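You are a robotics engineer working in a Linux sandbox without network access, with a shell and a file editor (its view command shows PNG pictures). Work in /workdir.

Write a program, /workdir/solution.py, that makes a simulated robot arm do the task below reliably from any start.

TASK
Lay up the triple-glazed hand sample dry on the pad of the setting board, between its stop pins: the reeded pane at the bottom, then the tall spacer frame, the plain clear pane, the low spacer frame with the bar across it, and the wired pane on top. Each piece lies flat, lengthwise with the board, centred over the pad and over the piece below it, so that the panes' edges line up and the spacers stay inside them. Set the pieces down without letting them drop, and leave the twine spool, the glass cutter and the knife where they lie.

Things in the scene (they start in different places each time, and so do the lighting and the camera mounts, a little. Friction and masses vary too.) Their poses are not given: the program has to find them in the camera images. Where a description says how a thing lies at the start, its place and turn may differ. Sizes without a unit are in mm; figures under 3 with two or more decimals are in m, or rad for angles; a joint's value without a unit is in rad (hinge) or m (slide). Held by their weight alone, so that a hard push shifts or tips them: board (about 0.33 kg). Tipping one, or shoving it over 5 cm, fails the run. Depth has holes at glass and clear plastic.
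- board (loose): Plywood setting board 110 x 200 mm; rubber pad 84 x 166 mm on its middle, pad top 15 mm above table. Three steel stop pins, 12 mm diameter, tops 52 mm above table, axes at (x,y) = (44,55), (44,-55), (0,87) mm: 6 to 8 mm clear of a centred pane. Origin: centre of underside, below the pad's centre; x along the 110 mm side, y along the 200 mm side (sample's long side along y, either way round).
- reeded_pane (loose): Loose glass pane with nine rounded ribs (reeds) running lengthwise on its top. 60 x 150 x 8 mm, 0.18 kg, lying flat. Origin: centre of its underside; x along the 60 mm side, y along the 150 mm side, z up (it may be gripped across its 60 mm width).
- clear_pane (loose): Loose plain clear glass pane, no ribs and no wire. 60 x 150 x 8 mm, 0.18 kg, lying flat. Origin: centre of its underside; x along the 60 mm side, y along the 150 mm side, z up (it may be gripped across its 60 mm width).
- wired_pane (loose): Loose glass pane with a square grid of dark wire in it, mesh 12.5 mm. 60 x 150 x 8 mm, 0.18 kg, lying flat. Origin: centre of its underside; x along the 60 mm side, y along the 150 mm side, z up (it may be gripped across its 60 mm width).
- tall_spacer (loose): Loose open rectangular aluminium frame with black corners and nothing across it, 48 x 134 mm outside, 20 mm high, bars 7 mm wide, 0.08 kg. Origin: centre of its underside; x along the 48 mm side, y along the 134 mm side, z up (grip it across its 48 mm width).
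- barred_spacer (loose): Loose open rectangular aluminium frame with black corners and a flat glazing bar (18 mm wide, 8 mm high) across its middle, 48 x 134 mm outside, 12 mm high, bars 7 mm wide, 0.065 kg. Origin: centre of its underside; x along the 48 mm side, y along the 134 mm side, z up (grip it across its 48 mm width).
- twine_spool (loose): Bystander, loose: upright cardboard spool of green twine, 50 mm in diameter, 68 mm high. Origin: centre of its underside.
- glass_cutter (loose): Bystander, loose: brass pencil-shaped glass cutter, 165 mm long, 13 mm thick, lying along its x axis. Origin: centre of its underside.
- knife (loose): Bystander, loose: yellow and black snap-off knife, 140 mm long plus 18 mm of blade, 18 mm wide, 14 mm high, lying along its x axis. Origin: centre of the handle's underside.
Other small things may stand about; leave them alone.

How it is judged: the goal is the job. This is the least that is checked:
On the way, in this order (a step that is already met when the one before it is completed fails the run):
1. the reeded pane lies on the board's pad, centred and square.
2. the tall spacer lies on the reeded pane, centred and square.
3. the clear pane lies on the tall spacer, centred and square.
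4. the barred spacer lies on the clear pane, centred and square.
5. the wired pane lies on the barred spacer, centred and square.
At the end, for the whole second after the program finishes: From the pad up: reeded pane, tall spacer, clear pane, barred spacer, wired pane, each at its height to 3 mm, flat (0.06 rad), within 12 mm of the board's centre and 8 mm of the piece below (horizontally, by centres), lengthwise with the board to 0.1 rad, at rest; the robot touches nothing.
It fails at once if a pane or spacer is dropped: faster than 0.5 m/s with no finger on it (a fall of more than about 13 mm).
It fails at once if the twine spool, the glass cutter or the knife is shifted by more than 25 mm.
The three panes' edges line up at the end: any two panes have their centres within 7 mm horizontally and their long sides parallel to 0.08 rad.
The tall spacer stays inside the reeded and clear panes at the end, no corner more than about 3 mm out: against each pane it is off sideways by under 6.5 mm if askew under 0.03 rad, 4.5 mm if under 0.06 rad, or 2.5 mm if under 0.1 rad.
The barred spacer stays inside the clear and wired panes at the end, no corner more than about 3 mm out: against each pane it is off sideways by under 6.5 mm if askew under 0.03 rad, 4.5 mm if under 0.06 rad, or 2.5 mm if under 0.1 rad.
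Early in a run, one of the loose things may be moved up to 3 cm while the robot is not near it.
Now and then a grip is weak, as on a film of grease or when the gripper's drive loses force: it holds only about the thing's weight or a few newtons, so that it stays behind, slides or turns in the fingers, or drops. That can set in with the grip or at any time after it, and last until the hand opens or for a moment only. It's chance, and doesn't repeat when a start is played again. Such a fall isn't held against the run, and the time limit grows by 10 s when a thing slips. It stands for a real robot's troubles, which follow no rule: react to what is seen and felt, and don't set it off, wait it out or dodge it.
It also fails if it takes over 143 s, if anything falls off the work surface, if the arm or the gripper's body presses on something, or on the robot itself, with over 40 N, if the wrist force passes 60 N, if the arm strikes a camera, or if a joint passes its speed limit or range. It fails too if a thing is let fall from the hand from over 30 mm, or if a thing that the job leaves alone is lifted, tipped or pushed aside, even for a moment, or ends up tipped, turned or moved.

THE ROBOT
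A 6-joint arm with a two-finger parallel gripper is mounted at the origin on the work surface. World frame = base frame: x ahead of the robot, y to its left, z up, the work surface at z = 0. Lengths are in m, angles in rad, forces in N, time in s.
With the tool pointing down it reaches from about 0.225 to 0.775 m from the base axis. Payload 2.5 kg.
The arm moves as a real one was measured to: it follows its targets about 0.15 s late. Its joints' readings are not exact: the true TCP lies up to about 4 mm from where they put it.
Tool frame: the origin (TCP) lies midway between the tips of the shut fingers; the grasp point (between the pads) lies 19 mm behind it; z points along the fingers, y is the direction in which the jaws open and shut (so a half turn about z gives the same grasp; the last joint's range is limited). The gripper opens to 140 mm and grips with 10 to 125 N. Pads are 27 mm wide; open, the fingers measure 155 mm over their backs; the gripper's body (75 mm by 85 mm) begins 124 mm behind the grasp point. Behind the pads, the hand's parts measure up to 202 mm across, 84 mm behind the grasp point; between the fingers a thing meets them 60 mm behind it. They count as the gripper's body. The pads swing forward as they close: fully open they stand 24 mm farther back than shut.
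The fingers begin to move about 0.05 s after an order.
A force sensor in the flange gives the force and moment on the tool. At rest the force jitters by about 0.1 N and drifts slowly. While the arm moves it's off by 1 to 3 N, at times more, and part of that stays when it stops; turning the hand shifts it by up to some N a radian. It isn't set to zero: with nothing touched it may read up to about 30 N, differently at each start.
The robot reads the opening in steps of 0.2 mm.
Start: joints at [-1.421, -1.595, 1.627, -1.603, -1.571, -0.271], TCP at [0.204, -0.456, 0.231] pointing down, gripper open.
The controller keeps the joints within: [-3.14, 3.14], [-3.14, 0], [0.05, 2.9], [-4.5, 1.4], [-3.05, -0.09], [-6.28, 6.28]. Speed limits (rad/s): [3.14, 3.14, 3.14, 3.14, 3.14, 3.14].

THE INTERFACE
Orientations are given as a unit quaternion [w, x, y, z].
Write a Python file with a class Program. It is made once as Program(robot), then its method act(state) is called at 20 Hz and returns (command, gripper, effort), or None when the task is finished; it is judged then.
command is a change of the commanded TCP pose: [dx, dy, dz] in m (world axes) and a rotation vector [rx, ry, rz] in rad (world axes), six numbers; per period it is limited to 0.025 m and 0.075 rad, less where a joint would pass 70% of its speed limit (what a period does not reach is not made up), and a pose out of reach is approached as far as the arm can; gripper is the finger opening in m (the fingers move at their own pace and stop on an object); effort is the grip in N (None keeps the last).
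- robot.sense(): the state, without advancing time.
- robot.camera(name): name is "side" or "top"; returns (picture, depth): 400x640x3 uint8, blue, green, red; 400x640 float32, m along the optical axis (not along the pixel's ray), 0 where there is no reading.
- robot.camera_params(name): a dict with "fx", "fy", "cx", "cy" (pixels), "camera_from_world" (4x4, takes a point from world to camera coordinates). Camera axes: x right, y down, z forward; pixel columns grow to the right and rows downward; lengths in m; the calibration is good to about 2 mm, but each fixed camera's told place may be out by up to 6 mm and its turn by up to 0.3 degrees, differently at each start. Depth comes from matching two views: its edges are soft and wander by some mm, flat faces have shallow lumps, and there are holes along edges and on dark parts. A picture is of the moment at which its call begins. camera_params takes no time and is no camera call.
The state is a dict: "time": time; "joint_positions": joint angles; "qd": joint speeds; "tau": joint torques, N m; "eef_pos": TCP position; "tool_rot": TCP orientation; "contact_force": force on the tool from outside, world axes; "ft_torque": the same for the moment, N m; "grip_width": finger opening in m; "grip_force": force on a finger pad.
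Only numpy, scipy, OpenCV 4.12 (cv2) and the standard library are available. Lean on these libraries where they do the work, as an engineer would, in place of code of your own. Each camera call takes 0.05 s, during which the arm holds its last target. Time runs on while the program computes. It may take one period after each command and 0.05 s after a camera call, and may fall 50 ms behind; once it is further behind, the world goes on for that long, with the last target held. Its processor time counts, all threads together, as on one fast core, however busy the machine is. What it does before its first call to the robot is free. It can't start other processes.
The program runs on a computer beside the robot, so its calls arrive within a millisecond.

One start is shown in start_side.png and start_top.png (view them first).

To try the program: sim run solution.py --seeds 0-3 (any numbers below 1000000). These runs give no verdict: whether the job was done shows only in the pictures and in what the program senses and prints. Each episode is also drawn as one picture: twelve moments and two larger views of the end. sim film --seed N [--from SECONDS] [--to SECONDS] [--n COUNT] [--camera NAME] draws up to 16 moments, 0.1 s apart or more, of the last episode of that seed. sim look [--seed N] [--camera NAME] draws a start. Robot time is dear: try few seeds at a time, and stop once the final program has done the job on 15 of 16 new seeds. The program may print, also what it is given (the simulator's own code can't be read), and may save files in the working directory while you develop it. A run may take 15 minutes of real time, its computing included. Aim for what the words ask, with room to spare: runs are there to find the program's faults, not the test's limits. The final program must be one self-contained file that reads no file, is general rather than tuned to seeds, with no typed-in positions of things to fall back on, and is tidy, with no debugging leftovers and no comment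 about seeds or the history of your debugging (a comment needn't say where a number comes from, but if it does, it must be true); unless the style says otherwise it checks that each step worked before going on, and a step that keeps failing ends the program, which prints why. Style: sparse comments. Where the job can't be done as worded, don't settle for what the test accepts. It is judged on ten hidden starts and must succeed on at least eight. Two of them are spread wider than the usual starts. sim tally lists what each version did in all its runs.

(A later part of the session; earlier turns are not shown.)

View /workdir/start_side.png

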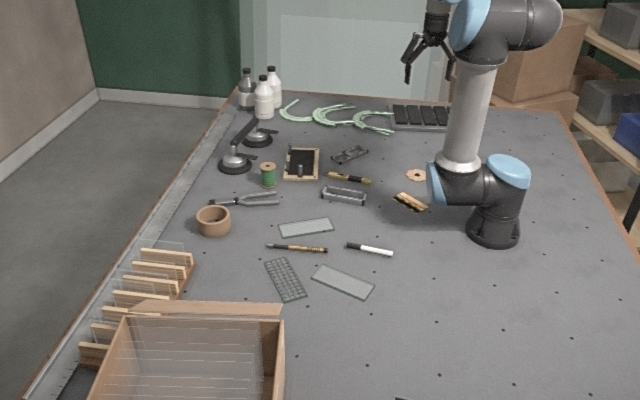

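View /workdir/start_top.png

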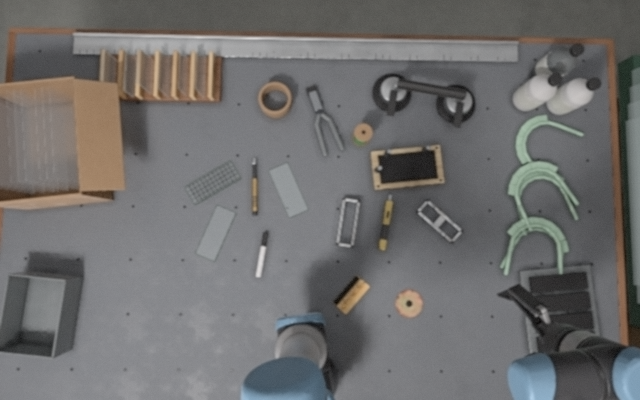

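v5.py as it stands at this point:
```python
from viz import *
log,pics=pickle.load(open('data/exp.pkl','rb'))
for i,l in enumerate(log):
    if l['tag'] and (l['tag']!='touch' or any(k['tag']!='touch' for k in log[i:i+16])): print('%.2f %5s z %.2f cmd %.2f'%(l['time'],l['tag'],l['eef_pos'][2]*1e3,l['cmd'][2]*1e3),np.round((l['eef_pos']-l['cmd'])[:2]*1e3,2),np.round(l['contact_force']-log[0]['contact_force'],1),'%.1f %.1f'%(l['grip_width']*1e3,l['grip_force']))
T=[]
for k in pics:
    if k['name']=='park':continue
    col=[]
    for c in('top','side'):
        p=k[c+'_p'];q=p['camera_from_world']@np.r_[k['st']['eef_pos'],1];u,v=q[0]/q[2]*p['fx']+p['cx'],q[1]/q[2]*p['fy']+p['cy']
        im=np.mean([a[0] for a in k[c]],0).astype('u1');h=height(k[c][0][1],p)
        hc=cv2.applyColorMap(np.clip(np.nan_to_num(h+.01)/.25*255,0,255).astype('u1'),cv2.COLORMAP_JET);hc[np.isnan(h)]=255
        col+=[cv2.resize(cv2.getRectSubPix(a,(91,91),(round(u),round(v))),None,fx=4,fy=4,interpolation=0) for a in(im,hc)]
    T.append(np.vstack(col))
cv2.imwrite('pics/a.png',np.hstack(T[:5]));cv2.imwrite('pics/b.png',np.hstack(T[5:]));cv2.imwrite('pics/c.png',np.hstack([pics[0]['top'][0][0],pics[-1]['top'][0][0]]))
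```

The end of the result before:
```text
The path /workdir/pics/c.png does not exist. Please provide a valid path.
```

```bash
cd /workdir; ls -la data; python3 - <<'E'
import pickle
u=pickle._Unpickler(open('data/exp.pkl','rb'))
try:u.load()
except Exception as e:print(repr(e))
log=[x for x in u.memo.values() if isinstance(x,dict) and 'cyaw' in x]
pics=[x for x in u.memo.values() if isinstance(x,dict) and 'side_p' in x]
print(len(log),[p['name'] for p in pics])
pickle.dump((log,pics),open('data/exp.pkl','wb'))
E
python3 v5.py
```

View /workdir/pics/a.png

View /workdir/pics/film_5_0.png

```text
total 149560
drwxr-xr-x 2 agent agent     4096 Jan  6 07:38 .
drwxr-xr-x 4 agent agent     4096 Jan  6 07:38 ..
-rw-r--r-- 1 agent agent 21506440 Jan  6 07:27 c0_4049.pkl
-rw-r--r-- 1 agent agent 21506440 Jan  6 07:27 c1_27063.pkl
-rw-r--r-- 1 agent agent 21506440 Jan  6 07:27 c2_6070.pkl
-rw-r--r-- 1 agent agent 21506440 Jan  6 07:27 c3_17017.pkl
-rw-r--r-- 1 agent agent 67108864 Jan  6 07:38 exp.pkl
EOFError()
1006 ['park', 'above', 'lift', 'hover', 'hover', 'hover']
6.95 touch z -0.06 cmd -0.75 [ 0.01 -0.  ] [-0.9  0.8  0.3] 50.1 0.0
7.00 touch z -0.30 cmd -1.00 [ 0.01 -0.03] [-1.   0.9 -0.2] 50.1 0.0
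7.05 touch z -0.55 cmd -1.25 [0.01 0.  ] [-0.8  0.2 -0.1] 50.1 0.0
7.10 touch z -0.80 cmd -1.50 [ 0. -0.] [-0.9  0.9 -0. ] 50.1 0.0
7.15 touch z -1.03 cmd -1.75 [ 0.02 -0.02] [-1.   0.6  0.2] 50.1 0.0
7.20 touch z -1.29 cmd -2.00 [ 0.01 -0.03] [-0.5  1.2 -0.1] 50.1 0.0
7.25 touch z -1.54 cmd -2.25 [ 0.01 -0.06] [-0.3  0.7 -0.7] 50.1 0.0
7.30 touch z -1.73 cmd -2.50 [ 0.07 -0.06] [-1.5  1.2  4.9] 50.1 2.6
7.35 touch z -1.86 cmd -1.73 [ 0.07 -0.04] [-4.   2.4 11.2] 50.1 5.7
7.40 touch z -1.79 cmd -1.73 [ 0.11 -0.04] [-3.3  1.6  8. ] 50.1 4.1
7.45 touch z -1.75 cmd -1.73 [ 0.05 -0.02] [-1.7  0.8  3.8] 50.1 2.1
7.50 touch z -1.72 cmd -1.73 [ 0.03 -0.04] [-0.8  0.4  1.9] 50.1 1.2
7.55 touch z -1.69 cmd -1.73 [ 0.03 -0.02] [-0.5  0.6  1.3] 50.1 0.8
7.60 touch z -1.71 cmd -1.73 [ 0.01 -0.01] [-0.3  0.4  0.8] 50.1 0.6
7.65 touch z -1.70 cmd -1.73 [ 0.02 -0.01] [-0.1  0.4  0.7] 50.1 0.5
10.60 touch z -4.59 cmd -6.00 [ 0.   -0.02] [-0.   0.3  0.5] 90.0 0.0
10.65 touch z -5.09 cmd -6.50 [0.01 0.  ] [0.1 0.  0.5] 90.0 0.0
10.70 touch z -5.58 cmd -7.00 [ 0.03 -0.03] [0.3 0.3 0.5] 90.0 0.0
10.75 touch z -6.08 cmd -7.50 [ 0.02 -0.02] [-0.7  0.3  0.5] 90.0 0.0
10.80 touch z -6.60 cmd -8.00 [ 0.03 -0.01] [-0.6  0.2  0.4] 90.0 0.0
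10.85 touch z -7.10 cmd -8.50 [ 0.01 -0.01] [-0.6  0.5  0.6] 90.0 0.0
10.90 touch z -7.57 cmd -9.00 [ 0.03 -0.02] [-0.2  0.6  0.4] 90.0 0.0
10.95 touch z -8.08 cmd -9.50 [ 0.01 -0.04] [-2.4  1.9  8.9] 90.0 4.7
11.00 touch z -8.24 cmd -8.08 [ 0.16 -0.07] [-7.4  4.5 21.4] 90.0 11.1
11.05 touch z -8.19 cmd -8.08 [ 0.17 -0.09] [-6.1  3.4 15.6] 90.0 8.0
11.10 touch z -8.10 cmd -8.08 [ 0.07 -0.05] [-4.2  1.9  8.8] 90.0 4.7
11.15 touch z -8.05 cmd -8.08 [ 0.03 -0.02] [-2.8  1.5  5. ] 90.0 2.9
11.20 touch z -8.02 cmd -8.08 [ 0.02 -0.03] [-2.   1.2  3.5] 90.0 2.1
11.25 touch z -8.00 cmd -8.08 [ 0.05 -0.02] [-1.7  0.8  2.7] 90.0 1.8
11.30 touch z -7.98 cmd -8.08 [ 0.06 -0.03] [-1.6  0.8  2.5] 90.0 1.6
17.60 touch z -4.57 cmd -6.00 [ 0.02 -0.  ] [-6.  -1.9 -1.6] 90.0 0.0
17.65 touch z -5.07 cmd -6.50 [0.01 0.  ] [-6.  -2.1 -1.5] 90.0 0.0
17.70 touch z -5.59 cmd -7.00 [ 0.   -0.01] [-6.1 -1.3 -0.7] 90.0 0.0
17.75 touch z -6.10 cmd -7.50 [ 0.02 -0.01] [-6.2 -0.9 -0.4] 90.0 0.0
17.80 touch z -6.60 cmd -8.00 [-0.    0.02] [-5.9 -0.6  0.1] 90.0 0.0
17.85 touch z -7.10 cmd -8.50 [ 0.02 -0.01] [-5.8 -0.4 -0.6] 90.0 0.0
17.90 touch z -7.58 cmd -9.00 [0.02 0.01] [-5.4 -0.7 -0.6] 90.0 0.0
17.95 touch z -8.09 cmd -9.50 [ 0.03 -0.01] [-6.6 -1.3  6.2] 90.0 3.3
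18.00 touch z -8.23 cmd -8.09 [ 0.1 -0. ] [-9.9 -3.  13.3] 90.0 6.5
18.05 touch z -8.16 cmd -8.09 [0.1  0.01] [-8.5 -2.8  9.1] 90.0 4.3
18.10 touch z -8.02 cmd -8.09 [0.07 0.05] [-6.7 -2.   4.8] 90.0 2.2
18.15 touch z -8.01 cmd -8.09 [0.08 0.  ] [-6.  -1.6  3.3] 90.0 1.5
18.20 touch z -7.96 cmd -8.09 [0.08 0.01] [-5.9 -1.4  2.3] 90.0 1.1
18.25 touch z -7.97 cmd -8.09 [0.04 0.02] [-5.9 -1.5  2.3] 90.0 1.0
18.30 touch z -7.97 cmd -8.09 [0.07 0.  ] [-5.4 -1.6  2. ] 90.0 0.9
18.90 close z -1.13 cmd -1.09 [ 0. -0.] [-5.4 -1.5 -1.2] 90.0 0.0
18.95 close z -1.10 cmd -1.09 [ 0.02 -0.01] [-5.3 -1.5 -1.3] 80.0 0.0
19.00 close z -1.08 cmd -1.09 [ 0. -0.] [-5.5 -1.8 -1.1] 67.7 0.0
19.05 close z -0.74 cmd -1.09 [0.27 0.05] [-0.5 -1.2  3.7] 57.5 40.8
19.10 close z -0.61 cmd -1.09 [0.39 0.1 ] [-4.3 -1.4  4.5] 57.5 41.4
19.15 close z -0.60 cmd -1.09 [0.43 0.12] [-4.2 -1.4  4. ] 57.5 41.3
19.20 close z -0.58 cmd -1.09 [0.43 0.13] [-4.3 -1.5  4. ] 57.5 41.3
19.25 close z -0.57 cmd -1.09 [0.43 0.14] [-4.4 -1.3  4.1] 57.5 41.3
19.30 close z -0.63 cmd -1.09 [0.41 0.09] [-4.6 -1.4  4.1] 57.5 41.3
19.35 close z -0.62 cmd -1.09 [0.39 0.14] [-4.5 -1.3  4. ] 57.5 41.3
19.40 close z -0.58 cmd -1.09 [0.43 0.15] [-4.6 -1.6  4. ] 57.5 41.3
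19.45 close z -0.58 cmd -1.09 [0.42 0.12] [-4.6 -1.4  4.1] 57.5 41.3
19.50 close z -0.61 cmd -1.09 [0.39 0.14] [-4.6 -1.4  4.1] 57.5 41.3
19.55 close z -0.59 cmd -1.09 [0.4  0.13] [-4.5 -1.4  3.8] 57.5 41.3
19.60 close z -0.60 cmd -1.09 [0.37 0.14] [-4.4 -1.3  4.1] 57.5 41.3
19.65 close z -0.57 cmd -1.09 [0.43 0.13] [-4.5 -1.4  4.1] 57.5 41.3
19.70  lift z -0.61 cmd 0.23 [0.38 0.1 ] [-4.  -1.2  2.9] 57.5 41.3
19.75  lift z -0.43 cmd 4.12 [0.2  0.05] [-4.8 -1.3 -2.9] 57.5 40.8
19.80  lift z 0.39 cmd 10.36 [-0.24 -0.12] [-5.1 -1.1 -3.9] 57.5 40.8
19.85  lift z 3.06 cmd 18.58 [-0.38 -0.19] [-5.8 -1.8 -4.4] 57.5 40.8
19.90  lift z 7.67 cmd 28.30 [-0.45 -0.22] [-5.6 -1.8 -3.5] 57.5 40.8
19.95  lift z 14.24 cmd 38.96 [-0.35 -0.2 ] [-6.  -2.2 -3.6] 57.5 40.8
20.00  lift z 22.46 cmd 49.94 [-0.29 -0.11] [-5.4 -0.6 -4.2] 57.5 40.8
20.05  lift z 31.85 cmd 60.60 [-0.13 -0.07] [-5.4 -1.9 -3.8] 57.5 40.8
20.10  lift z 41.96 cmd 70.33 [ 0.02 -0.05] [-5.2 -2.9 -2.8] 57.5 40.8
20.15  lift z 52.18 cmd 78.55 [0.12 0.06] [-4.9 -2.5 -1.7] 57.5 40.8
20.20  lift z 61.97 cmd 84.78 [0.27 0.09] [-5.4 -1.4 -2. ] 57.5 40.8
20.25  lift z 70.69 cmd 88.68 [0.29 0.12] [-5.4 -1.2 -2. ] 57.5 40.8
20.30  lift z 77.89 cmd 90.00 [0.31 0.15] [-5.3 -0.7 -0.6] 57.5 40.8
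20.35  lift z 83.14 cmd 90.00 [0.32 0.15] [-5.9 -2.1 -1.7] 57.5 40.8
20.40  lift z 86.37 cmd 90.00 [0.26 0.09] [-5.1 -1.4 -1.1] 57.5 40.8
20.45  lift z 88.10 cmd 90.00 [0.13 0.06] [-4.9 -1.1 -2.7] 57.5 40.8
20.50  lift z 89.03 cmd 90.00 [0.08 0.02] [-4.5 -1.4 -2.8] 57.5 40.8
20.55  lift z 89.41 cmd 90.00 [-0.02 -0.04] [-4.5 -1.6 -3. ] 57.5 40.8
20.60  lift z 89.60 cmd 90.00 [-0.06 -0.05] [-4.4 -1.3 -2.7] 57.5 40.8
31.25 touch z 2.56 cmd 1.41 [-0.13 -0.08] [-4.5 -1.4 -2.6] 57.5 40.8
31.30 touch z 2.06 cmd 0.91 [-0.17 -0.05] [-4.8 -1.3 -2.2] 57.5 40.8
31.35 touch z 1.64 cmd 0.41 [-0.1  -0.07] [-5.  -1.6 -2. ] 57.5 40.8
31.40 touch z 1.07 cmd -0.09 [-0.13 -0.11] [-5.  -1.4 -2.1] 57.5 40.8
31.45 touch z 0.63 cmd -0.59 [-0.11 -0.09] [-5.2 -1.5 -1.9] 57.5 40.8
31.50 touch z 0.11 cmd -1.09 [-0.12 -0.07] [-5.5 -1.4 -1.9] 57.5 40.8
31.55 touch z -0.36 cmd -1.59 [-0.1  -0.08] [-5.7 -1.5 -1.7] 57.5 40.8
31.60 touch z -0.66 cmd -2.09 [-0.01  0.  ] [-7.3 -2.3  7.2] 57.5 41.5
31.65 touch z -0.70 cmd -0.66 [0.3  0.13] [-7.9 -2.6 11.8] 57.5 41.8
31.70 touch z -0.62 cmd -0.66 [0.38 0.12] [-6.1 -1.7  6.7] 57.5 41.5
31.75 touch z -0.59 cmd -0.66 [0.33 0.13] [-4.9 -0.9  2.5] 57.5 41.1
31.80 touch z -0.56 cmd -0.66 [0.27 0.08] [-4.8 -1.5  2. ] 57.5 41.1
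31.85 touch z -0.52 cmd -0.66 [0.25 0.06] [-4.7 -0.9  1.6] 57.5 41.0
31.90 touch z -0.52 cmd -0.66 [0.18 0.05] [-4.7 -1.3  1. ] 57.5 41.0
31.95 touch z -0.52 cmd -0.66 [0.17 0.05] [-4.8 -1.1  1.2] 57.5 41.0
32.00  open z -0.53 cmd -0.66 [0.16 0.04] [-4.5 -1.2  1. ] 57.5 41.0
32.05  open z -0.60 cmd -0.66 [ 0.03 -0.  ] [-5.2 -1.5  0.6] 67.3 0.0
32.10  open z -0.65 cmd -0.66 [0.01 0.  ] [-5.  -1.4  0.5] 79.8 0.0
32.15  open z -0.64 cmd -0.66 [ 0.02 -0.02] [-4.9 -1.5  0.7] 89.3 0.0
32.20  open z -0.62 cmd -0.66 [-0.    0.02] [-5.  -1.4  0.6] 90.0 0.0
32.25  open z -0.61 cmd -0.66 [ 0.04 -0.01] [-5.  -1.4  0.4] 90.0 0.0
32.30  open z -0.62 cmd -0.66 [0.05 0.  ] [-4.9 -1.5  0.7] 90.0 0.0
32.35  open z -0.61 cmd -0.66 [ 0.04 -0.03] [-5.4 -1.3  0.4] 90.0 0.0
32.40  open z -0.66 cmd -0.66 [-0.01 -0.01] [-5.1 -1.2  0.5] 90.0 0.0
32.45  open z -0.62 cmd -0.66 [ 0.03 -0.02] [-5.  -1.5  0.3] 90.0 0.0
32.50  open z -0.63 cmd 0.86 [-0.01 -0.02] [-5.2 -1.1  0.5] 90.0 0.0
32.55  open z -0.30 cmd 5.32 [-0.06 -0.05] [-4.8 -1.7 -0.4] 80.3 0.0
32.60  open z 1.07 cmd 12.50 [-0.2  -0.09] [-5.5 -2.5 -0.8] 78.0 0.0
32.65  open z 4.27 cmd 22.06 [-0.25 -0.17] [-5.  -2.2 -1.3] 78.0 0.0
32.70  open z 9.69 cmd 33.50 [-0.3  -0.12] [-4.6 -0.7 -1.8] 78.0 0.0
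32.75  open z 17.36 cmd 46.25 [-0.22 -0.09] [-5.1 -2.1 -0.3] 78.0 0.0
32.80  open z 26.93 cmd 59.67 [-0.12 -0.11] [-5.3 -1.4 -1.6] 78.0 0.0
32.85  open z 38.15 cmd 73.10 [ 0.04 -0.01] [-5.7 -1.6 -2. ] 78.0 0.0
32.90  open z 50.42 cmd 85.85 [0.22 0.07] [-4.9 -2.  -0.8] 78.0 0.0
32.95  open z 63.07 cmd 97.29 [0.36 0.16] [-4.6 -1.8 -1.3] 78.0 0.0
33.00  open z 75.65 cmd 106.84 [0.49 0.2 ] [-5.5 -1.3  0. ] 78.0 0.0
33.05  open z 87.37 cmd 114.03 [0.55 0.25] [-5.1 -1.4  0.9] 78.0 0.0
33.10  open z 97.68 cmd 118.49 [0.58 0.23] [-6.  -0.4  1. ] 78.0 0.0
33.15  open z 106.14 cmd 120.00 [0.57 0.26] [-4.3 -1.2  0.3] 78.0 0.0
33.20  open z 112.26 cmd 120.00 [-0.11  1.34] [-5.4 -1.2  0.8] 78.0 0.0
33.25  open z 116.04 cmd 120.00 [-1.98  4.4 ] [-4.9 -0.4  0.2] 78.0 0.0
33.30  open z 118.03 cmd 120.00 [-4.7  8.7] [-4.9  0.1  0.2] 78.0 0.0
33.35  open z 119.04 cmd 120.00 [-7.65 13.53] [-5.  -0.5 -0.3] 78.0 0.0
33.40  open z 119.54 cmd 120.00 [-10.54  18.29] [-5.9  0.1 -0.4] 78.0 0.0
33.45  open z 119.77 cmd 120.00 [-13.07  22.59] [-6.4  1.2 -0.6] 78.0 0.0
33.50  open z 119.92 cmd 120.00 [-15.09  26.19] [-6.   1.4 -0.2] 78.0 0.0
33.55  open z 119.97 cmd 120.00 [-16.58  28.79] [-5.6 -1.1 -0.7] 78.0 0.0
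33.60  open z 120.00 cmd 120.00 [-17.42  30.36] [-4.4 -1.1 -0.3] 78.0 0.0
33.65  open z 120.03 cmd 120.00 [-17.57  30.75] [-4.  -0.9 -0.2] 78.0 0.0
33.70  open z 120.04 cmd 120.00 [-17.1   29.99] [-4.8 -0.   0.1] 78.0 0.0
33.75  open z 120.03 cmd 120.00 [-15.92  28.04] [-4.5 -1.8 -1.4] 78.0 0.0
33.80  open z 120.05 cmd 120.00 [-14.2   25.04] [-3.7 -2.   0.4] 78.0 0.0
33.85  open z 120.02 cmd 120.00 [-11.96  21.1 ] [-4.3 -2.8  0.6] 78.0 0.0
33.90  open z 119.99 cmd 120.00 [-9.23 16.27] [-3.6 -2.3  0.4] 78.0 0.0
33.95  open z 119.99 cmd 120.00 [-6.13 10.83] [-4.9 -2.2  0.1] 78.0 0.0
34.00  open z 120.01 cmd 120.00 [-3.43  6.14] [-3.8 -2.1  0.4] 78.0 0.0
34.05  open z 119.98 cmd 120.00 [-1.78  3.2 ] [-4.4 -1.2 -0.4] 78.0 0.0
34.10  open z 119.97 cmd 120.00 [-0.91  1.6 ] [-4.9 -1.1  0.1] 78.0 0.0
34.15  open z 119.99 cmd 120.00 [-0.45  0.78] [-4.6 -0.7  0.1] 78.0 0.0
34.20  open z 120.00 cmd 120.00 [-0.19  0.36] [-5.  -0.7 -0.4] 78.0 0.0
34.25  open z 119.98 cmd 120.00 [-0.1   0.18] [-5.2 -1.  -0.1] 78.0 0.0
34.60  open z 119.98 cmd 118.56 [ 0.01 -0.01] [-4.8 -0.9 -0. ] 78.0 0.0
34.65  open z 119.70 cmd 114.31 [ 0.06 -0.01] [-4.7 -0.7  1.1] 78.0 0.0
34.70  open z 118.39 cmd 107.46 [0.18 0.02] [-5.4 -0.9  1.1] 78.0 0.0
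34.75  open z 115.27 cmd 98.35 [0.27 0.05] [-4.8 -1.3  1.6] 78.0 0.0
34.80  open z 110.15 cmd 87.45 [0.41 0.11] [-5.2 -0.7  1.2] 78.0 0.0
34.85  open z 102.75 cmd 75.29 [0.48 0.09] [-4.6  0.1  0.8] 78.0 0.0
34.90  open z 93.58 cmd 62.50 [0.54 0.11] [-6.3 -0.4  1.1] 78.0 0.0
34.95  open z 82.84 cmd 49.71 [0.54 0.12] [-5.  -1.3  0.8] 78.0 0.0
35.00  open z 71.20 cmd 37.55 [0.57 0.1 ] [-5.2 -1.4 -0.8] 78.0 0.0
35.05  open z 59.05 cmd 26.65 [0.53 0.08] [-4.5 -1.7 -0.9] 78.0 0.0
35.10  open z 47.14 cmd 17.54 [0.42 0.09] [-3.8 -1.1  0.2] 78.0 0.0
35.15  open z 35.94 cmd 10.69 [0.27 0.05] [-4.7 -2.5 -1. ] 78.0 0.0
35.20  open z 26.14 cmd 6.44 [ 0.13 -0.01] [-5.3 -0.7 -1.2] 78.0 0.0
35.25  open z 18.12 cmd 5.00 [-0.06 -0.05] [-5.5 -1.8 -0.4] 78.0 0.0
35.30  open z 12.35 cmd 5.00 [-0.22 -0.09] [-6.1 -1.  -0.2] 78.0 0.0
35.35  open z 8.82 cmd 5.00 [-0.26 -0.11] [-4.2 -1.2 -0.3] 78.0 0.0
35.40  open z 6.96 cmd 5.00 [-0.16 -0.08] [-4.9 -1.6 -1. ] 78.0 0.0
35.45  open z 5.95 cmd 5.00 [-0.12 -0.03] [-5.4 -1.1 -0.6] 78.0 0.0
35.50  open z 5.47 cmd 5.00 [-0.09 -0.05] [-5.1 -1.5  0.1] 78.0 0.0
35.55  open z 5.23 cmd 5.00 [-0.07 -0.06] [-5.2 -1.5  0.1] 78.0 0.0
36.45 touch z -2.60 cmd -4.00 [ 0.02 -0.  ] [-5.6 -1.  -0.3] 78.0 0.0
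36.50 touch z -3.11 cmd -4.50 [0.02 0.01] [-5.2 -0.6 -0.3] 78.0 0.0
36.55 touch z -3.59 cmd -5.00 [ 0.   -0.01] [-4.7 -0.8  0.3] 78.0 0.0
36.60 touch z -4.11 cmd -5.50 [-0.  0.] [-5.2 -0.6  0.3] 78.0 0.0
36.65 touch z -4.59 cmd -6.00 [0.01 0.  ] [-5.8 -0.9 -0.2] 78.0 0.0
36.70 touch z -5.13 cmd -6.50 [-0.02 -0.03] [-5.6 -0.8  0.5] 78.0 0.0
36.75 touch z -5.59 cmd -7.00 [ 0.01 -0.01] [-6.  -1.1  1.3] 78.0 1.1
36.80 touch z -5.81 cmd -7.50 [ 0.11 -0.04] [-10.2  -1.7  12.3] 78.0 6.0
36.85 touch z -5.92 cmd -5.81 [0.15 0.03] [-12.7  -2.3  18.1] 78.0 8.8
36.90 touch z -5.82 cmd -5.81 [ 0.16 -0.  ] [-10.2  -2.   11.9] 78.0 5.7
36.95 touch z -5.77 cmd -5.81 [ 0.08 -0.01] [-7.6 -1.2  6.7] 78.0 3.1
37.00 touch z -5.68 cmd -5.81 [ 0.05 -0.  ] [-7.  -1.1  4.6] 78.0 2.2
37.05 touch z -5.68 cmd -5.81 [ 0.05 -0.01] [-6.5 -1.2  3.5] 78.0 1.7
37.10 touch z -5.64 cmd -5.81 [0.07 0.  ] [-5.9 -1.3  3.2] 78.0 1.5
37.15 touch z -5.62 cmd -5.81 [0.06 0.01] [-6.1 -1.2  3.1] 78.0 1.4
37.75 close z 1.20 cmd 1.19 [ 0.06 -0.04] [-5.  -1.8 -0.4] 78.0 0.0
37.80 close z 1.18 cmd 1.19 [ 0.01 -0.02] [-5.2 -1.5 -0.6] 68.0 0.0
37.85 close z 1.22 cmd 1.19 [ 0.01 -0.  ] [-5.2 -1.7 -0.3] 55.7 0.0
37.90 close z 1.49 cmd 1.19 [ 0.23 -0.03] [-2.8 -1.8  5. ] 46.2 40.7
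37.95 close z 1.51 cmd 1.19 [0.25 0.02] [-4.9 -0.9  3.3] 46.2 41.1
38.00 close z 1.52 cmd 1.19 [0.27 0.04] [-4.9 -1.   2.8] 46.2 41.1
38.05 close z 1.58 cmd 1.19 [0.32 0.03] [-5.2 -1.2  2.8] 46.2 41.1
38.10 close z 1.54 cmd 1.19 [0.28 0.05] [-5.  -1.   3.1] 46.2 41.1
38.15 close z 1.54 cmd 1.19 [0.27 0.07] [-5.1 -1.1  2.9] 46.2 41.1
38.20 close z 1.57 cmd 1.19 [0.32 0.01] [-5.  -1.1  3. ] 46.2 41.1
38.25 close z 1.54 cmd 1.19 [0.31 0.02] [-5.1 -1.   2.7] 46.2 41.1
38.30 close z 1.56 cmd 1.19 [0.28 0.05] [-4.9 -1.   2.6] 46.2 41.1
38.35 close z 1.56 cmd 1.19 [0.31 0.01] [-5.  -1.   2.9] 46.2 41.1
38.40 close z 1.56 cmd 1.19 [0.3  0.02] [-5.1 -1.2  2.9] 46.2 41.1
38.45 close z 1.54 cmd 1.19 [ 0.3  -0.01] [-5.1 -0.9  2.7] 46.2 41.1
38.50 close z 1.54 cmd 1.19 [0.28 0.05] [-4.9 -1.   2.9] 46.2 41.1
38.55  lift z 1.57 cmd 2.71 [ 0.31 -0.  ] [-4.5 -0.9  1.8] 46.2 41.1
38.60  lift z 1.72 cmd 7.14 [ 0.06 -0.01] [-5.6 -1.2 -2.5] 46.2 40.7
38.65  lift z 2.88 cmd 14.20 [-0.25 -0.06] [-5.2 -0.3 -3.2] 46.2 40.7
38.70  lift z 6.03 cmd 23.40 [-0.37 -0.09] [-3.8 -1.4 -3. ] 46.2 40.7
38.75  lift z 11.32 cmd 34.10 [-0.35 -0.09] [-4.2 -1.  -3.2] 46.2 40.7
38.80  lift z 18.63 cmd 45.60 [-0.31 -0.1 ] [-4.2 -0.5 -2.4] 46.2 40.7
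38.85  lift z 27.68 cmd 57.09 [-0.15 -0.05] [-4.6 -1.2 -2.2] 46.2 40.7
38.90  lift z 37.86 cmd 67.80 [ 0.01 -0.05] [-4.9 -1.  -1.4] 46.2 40.7
38.95  lift z 48.59 cmd 76.99 [0.21 0.  ] [-4.2 -0.2 -0.5] 46.2 40.7
39.00  lift z 59.03 cmd 84.05 [0.32 0.02] [-5.3 -1.1 -0. ] 46.2 40.7
39.05  lift z 68.60 cmd 88.49 [0.43 0.08] [-5.1 -0.4 -0. ] 46.2 40.7
39.10  lift z 76.56 cmd 90.00 [0.47 0.07] [-5.6  0.6  0.1] 46.2 40.7
39.15  lift z 82.41 cmd 90.00 [0.46 0.09] [-4.7 -0.4 -0.4] 46.2 40.7
39.20  lift z 86.07 cmd 90.00 [0.43 0.07] [-5.6 -0.8 -1.3] 46.2 40.7
39.25  lift z 88.03 cmd 90.00 [0.28 0.03] [-5.5 -1.3 -0.8] 46.2 40.7
39.30  lift z 88.96 cmd 90.00 [0.11 0.01] [-5.1 -1.4 -1.2] 46.2 40.7
39.35  lift z 89.48 cmd 90.00 [ 0.07 -0.  ] [-5.2 -0.5 -1.5] 46.2 40.7
39.40  lift z 89.67 cmd 90.00 [ 0. -0.] [-4.7 -0.8 -1.1] 46.2 40.7
49.35 touch z 4.95 cmd 3.69 [-0.08 -0.01] [-4.8 -0.5 -0.2] 46.2 40.7
49.40 touch z 4.45 cmd 3.19 [-0.02 -0.04] [-4.6 -1.2 -0.4] 46.2 40.7
49.45 touch z 4.00 cmd 2.69 [-0.04 -0.03] [-4.7 -0.9 -0.6] 46.2 40.7
49.50 touch z 3.51 cmd 2.19 [-0.07 -0.02] [-4.8 -1.4 -1. ] 46.2 40.7
49.55 touch z 2.98 cmd 1.69 [-0.08 -0.01] [-5.  -0.9 -1.2] 46.2 40.7
49.60 touch z 2.51 cmd 1.19 [-0.06 -0.03] [-4.7 -0.7 -1.1] 46.2 40.7
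49.65 touch z 1.98 cmd 0.69 [-0.09 -0.02] [-4.8 -0.9 -1.3] 46.2 40.7
49.70 touch z 1.51 cmd 0.19 [-0.09  0.01] [-7.1 -1.6  9. ] 46.2 41.7
49.75 touch z 1.43 cmd 1.51 [0.19 0.04] [-7.5 -1.8 10.9] 46.2 41.7
49.80 touch z 1.49 cmd 1.51 [0.28 0.07] [-5.8 -1.4  5.7] 46.2 41.2
49.85 touch z 1.57 cmd 1.51 [0.28 0.06] [-4.2 -1.1  2. ] 46.2 41.0
49.90 touch z 1.59 cmd 1.51 [0.21 0.03] [-4.5 -1.5  1.4] 46.2 40.9
49.95 touch z 1.57 cmd 1.51 [ 0.17 -0.  ] [-4.6 -1.3  1.2] 46.2 40.9
50.00 touch z 1.59 cmd 1.51 [ 0.13 -0.04] [-4.5 -1.6  1. ] 46.2 40.8
50.05 touch z 1.57 cmd 1.51 [0.09 0.01] [-4.3 -1.1  0.8] 46.2 40.8
50.10  open z 1.55 cmd 1.51 [ 0.07 -0.01] [-4.3 -1.3  0.8] 46.2 40.8
50.15  open z 1.54 cmd 1.51 [ 0.02 -0.02] [-4.9 -1.5  0.4] 55.9 0.0
50.20  open z 1.52 cmd 1.51 [-0.01  0.  ] [-4.9 -1.4  0.2] 68.4 0.0
50.25  open z 1.52 cmd 1.51 [0. 0.] [-4.7 -1.5  0.4] 77.5 0.0
50.30  open z 1.53 cmd 1.51 [ 0.   -0.01] [-4.7 -1.5  0.1] 78.0 0.0
50.35  open z 1.53 cmd 1.51 [0.01 0.01] [-4.7 -1.4  0.6] 78.0 0.0
50.40  open z 1.51 cmd 1.51 [-0.01  0.  ] [-4.6 -1.3  0.3] 78.0 0.0
50.45  open z 1.53 cmd 1.51 [ 0.03 -0.  ] [-4.5 -1.5  0.3] 78.0 0.0
50.50  open z 1.51 cmd 1.51 [ 0.02 -0.02] [-4.8 -1.6  0.6] 78.0 0.0
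50.55  open z 1.53 cmd 1.51 [-0.    0.01] [-4.8 -1.2  0.3] 78.0 0.0
50.60  open z 1.55 cmd 2.99 [ 0.   -0.02] [-4.7 -1.5  0.4] 78.0 0.0
50.65  open z 1.86 cmd 7.38 [-0.06 -0.05] [-4.6 -1.2 -0.6] 78.0 0.0
50.70  open z 3.20 cmd 14.43 [-0.18 -0.08] [-5.  -1.4 -0.6] 78.0 0.0
50.75  open z 6.33 cmd 23.82 [-0.3  -0.08] [-4.6 -0.8 -1.7] 78.0 0.0
50.80  open z 11.71 cmd 35.05 [-0.27 -0.12] [-5.7 -1.1 -1.7] 78.0 0.0
50.85  open z 19.13 cmd 47.57 [-0.28 -0.04] [-5.4  0.1 -1.4] 78.0 0.0
50.90  open z 28.60 cmd 60.75 [-0.15 -0.05] [-6.1 -1.2 -1.8] 78.0 0.0
50.95  open z 39.64 cmd 73.94 [ 0.04 -0.02] [-5.  -1.6 -1.8] 78.0 0.0
51.00  open z 51.66 cmd 86.46 [0.24 0.03] [-4.3 -0.5 -1.6] 78.0 0.0
51.05  open z 64.14 cmd 97.69 [0.39 0.02] [-5.7 -1.  -0.5] 78.0 0.0
51.10  open z 76.41 cmd 107.07 [0.5  0.09] [-5.7 -1.8 -1.4] 78.0 0.0
51.15  open z 87.95 cmd 114.13 [0.58 0.1 ] [-5.2 -1.  -0.2] 78.0 0.0
51.20  open z 98.10 cmd 118.51 [0.59 0.12] [-3.7 -1.   0.7] 78.0 0.0
51.25  open z 106.42 cmd 120.00 [0.62 0.15] [-4.9 -0.4  0.3] 78.0 0.0
51.30  open z 112.39 cmd 120.09 [0.97 0.49] [-4.6 -0.9  1.8] 78.0 0.0
51.35  open z 116.13 cmd 120.37 [2.05 1.41] [-4.8 -0.8  0.1] 78.0 0.0
51.40  open z 118.15 cmd 120.83 [3.55 2.85] [-5.  -0.9 -0.3] 78.0 0.0
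51.45  open z 119.29 cmd 121.47 [5.31 4.57] [-4.5  0.1 -0.7] 78.0 0.0
51.50  open z 120.11 cmd 122.28 [7.27 6.39] [-4.1  0.1 -0.4] 78.0 0.0
51.55  open z 120.85 cmd 123.27 [9.38 8.24] [-4.1 -0.5 -0.2] 78.0 0.0
51.60  open z 121.71 cmd 124.42 [11.46 10.09] [-3.7 -0.3 -0.7] 78.0 0.0
51.65  open z 122.63 cmd 125.73 [13.46 11.91] [-4.5 -0.6 -0.7] 78.0 0.0
51.70  open z 123.74 cmd 127.19 [15.48 13.64] [-5.  -1.3  0.1] 78.0 0.0
51.75  open z 124.97 cmd 128.79 [17.34 15.3 ] [-4.8 -0.5 -0. ] 78.0 0.0
51.80  open z 126.37 cmd 130.52 [19.17 16.81] [-4.5 -0.6 -0.2] 78.0 0.0
51.85  open z 127.89 cmd 132.37 [20.84 18.29] [-4.8 -1.3 -0.4] 78.0 0.0
51.90  open z 129.57 cmd 134.33 [22.39 19.61] [-4.8 -0.3 -0.6] 78.0 0.0
51.95  open z 131.36 cmd 136.38 [23.82 20.77] [-5.  -0.5 -1.3] 78.0 0.0
52.00  open z 133.30 cmd 138.52 [25.09 21.85] [-3.6 -1.1  0.8] 78.0 0.0
52.05  open z 135.32 cmd 140.73 [26.22 22.78] [-4.9 -0.5 -1.6] 78.0 0.0
52.10  open z 137.46 cmd 143.00 [27.18 23.56] [-5.  -0.1  0.1] 78.0 0.0
52.15  open z 139.62 cmd 145.31 [27.94 24.17] [-4.2 -0.4 -0.5] 78.0 0.0
52.20  open z 141.89 cmd 147.65 [28.58 24.63] [-4.4 -0.2 -1. ] 78.0 0.0
52.25  open z 144.19 cmd 150.00 [28.99 24.96] [-4.5 -0.6 -0.5] 78.0 0.0
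52.30  open z 146.53 cmd 152.35 [29.28 25.14] [-5.  -1.1  0.2] 78.0 0.0
52.35  open z 148.91 cmd 154.69 [29.35 25.15] [-5.  -0.8 -1.4] 78.0 0.0
52.40  open z 151.27 cmd 157.00 [29.23 25.  ] [-5.2 -0.6 -0.1] 78.0 0.0
52.45  open z 153.62 cmd 159.27 [28.96 24.72] [-4.7 -1.7  1.6] 78.0 0.0
52.50  open z 155.94 cmd 161.48 [28.49 24.24] [-4.6 -1.7 -0.1] 78.0 0.0
52.55  open z 158.21 cmd 163.62 [27.84 23.66] [-3.5 -1.4 -0.3] 78.0 0.0
52.60  open z 160.40 cmd 165.67 [27.03 22.94] [-4.5 -0.9 -0.1] 78.0 0.0
52.65  open z 162.58 cmd 167.63 [26.06 22.06] [-4.4 -0.9 -0.3] 78.0 0.0
52.70  open z 164.65 cmd 169.48 [24.92 21.06] [-5.4 -0.6 -0.6] 78.0 0.0
52.75  open z 166.62 cmd 171.21 [23.63 19.96] [-5.3 -0.5 -0.6] 78.0 0.0
52.80  open z 168.48 cmd 172.81 [22.18 18.71] [-4.5 -0.7 -0.6] 78.0 0.0
52.85  open z 170.24 cmd 174.27 [20.61 17.37] [-4.4 -0.6  0.6] 78.0 0.0
52.90  open z 171.88 cmd 175.58 [18.93 15.92] [-4.9 -1.7 -0.6] 78.0 0.0
52.95  open z 173.37 cmd 176.73 [17.1  14.39] [-4.4 -1.8 -0.4] 78.0 0.0
53.00  open z 174.73 cmd 177.72 [15.17 12.77] [-5.3 -0.8  0.1] 78.0 0.0
53.05  open z 175.96 cmd 178.53 [13.17 11.06] [-5.5 -1.7  0.5] 78.0 0.0
53.10  open z 176.98 cmd 179.17 [11.05  9.29] [-5.8 -1.1  0.8] 78.0 0.0
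53.15  open z 177.92 cmd 179.63 [8.91 7.45] [-4.9 -0.7  0.3] 78.0 0.0
53.20  open z 178.66 cmd 179.91 [6.7  5.54] [-5.1 -1.9 -0.1] 78.0 0.0
53.25  open z 179.19 cmd 180.00 [4.43 3.65] [-4.2 -1.7  0.3] 78.0 0.0
53.30  open z 179.59 cmd 180.00 [2.58 2.02] [-5.1 -1.1 -0.3] 78.0 0.0
53.35  open z 179.78 cmd 180.00 [1.38 1.05] [-5.4 -0.5 -0.7] 78.0 0.0
53.40  open z 179.93 cmd 180.00 [0.75 0.51] [-5.4 -1.  -0.7] 78.0 0.0
53.45  open z 179.96 cmd 180.00 [0.4  0.25] [-5.5 -0.5  0.5] 78.0 0.0
53.50  open z 180.02 cmd 180.00 [0.23 0.1 ] [-5.5 -0.5 -0.3] 78.0 0.0
53.55  open z 180.00 cmd 180.00 [0.13 0.06] [-5.  -0.9 -0.2] 78.0 0.0
Traceback (most recent call last):
  File "/workdir/v5.py", line 15, in <module>
    cv2.imwrite('pics/a.png',np.hstack(T[:5]));cv2.imwrite('pics/b.png',np.hstack(T[5:]));cv2.imwrite('pics/c.png',np.hstack([pics[0]['top'][0][0],pics[-1]['top'][0][0]]))
                                                                        ~~~~~~~~~^^^^^^^
ValueError: need at least one array to concatenate
```

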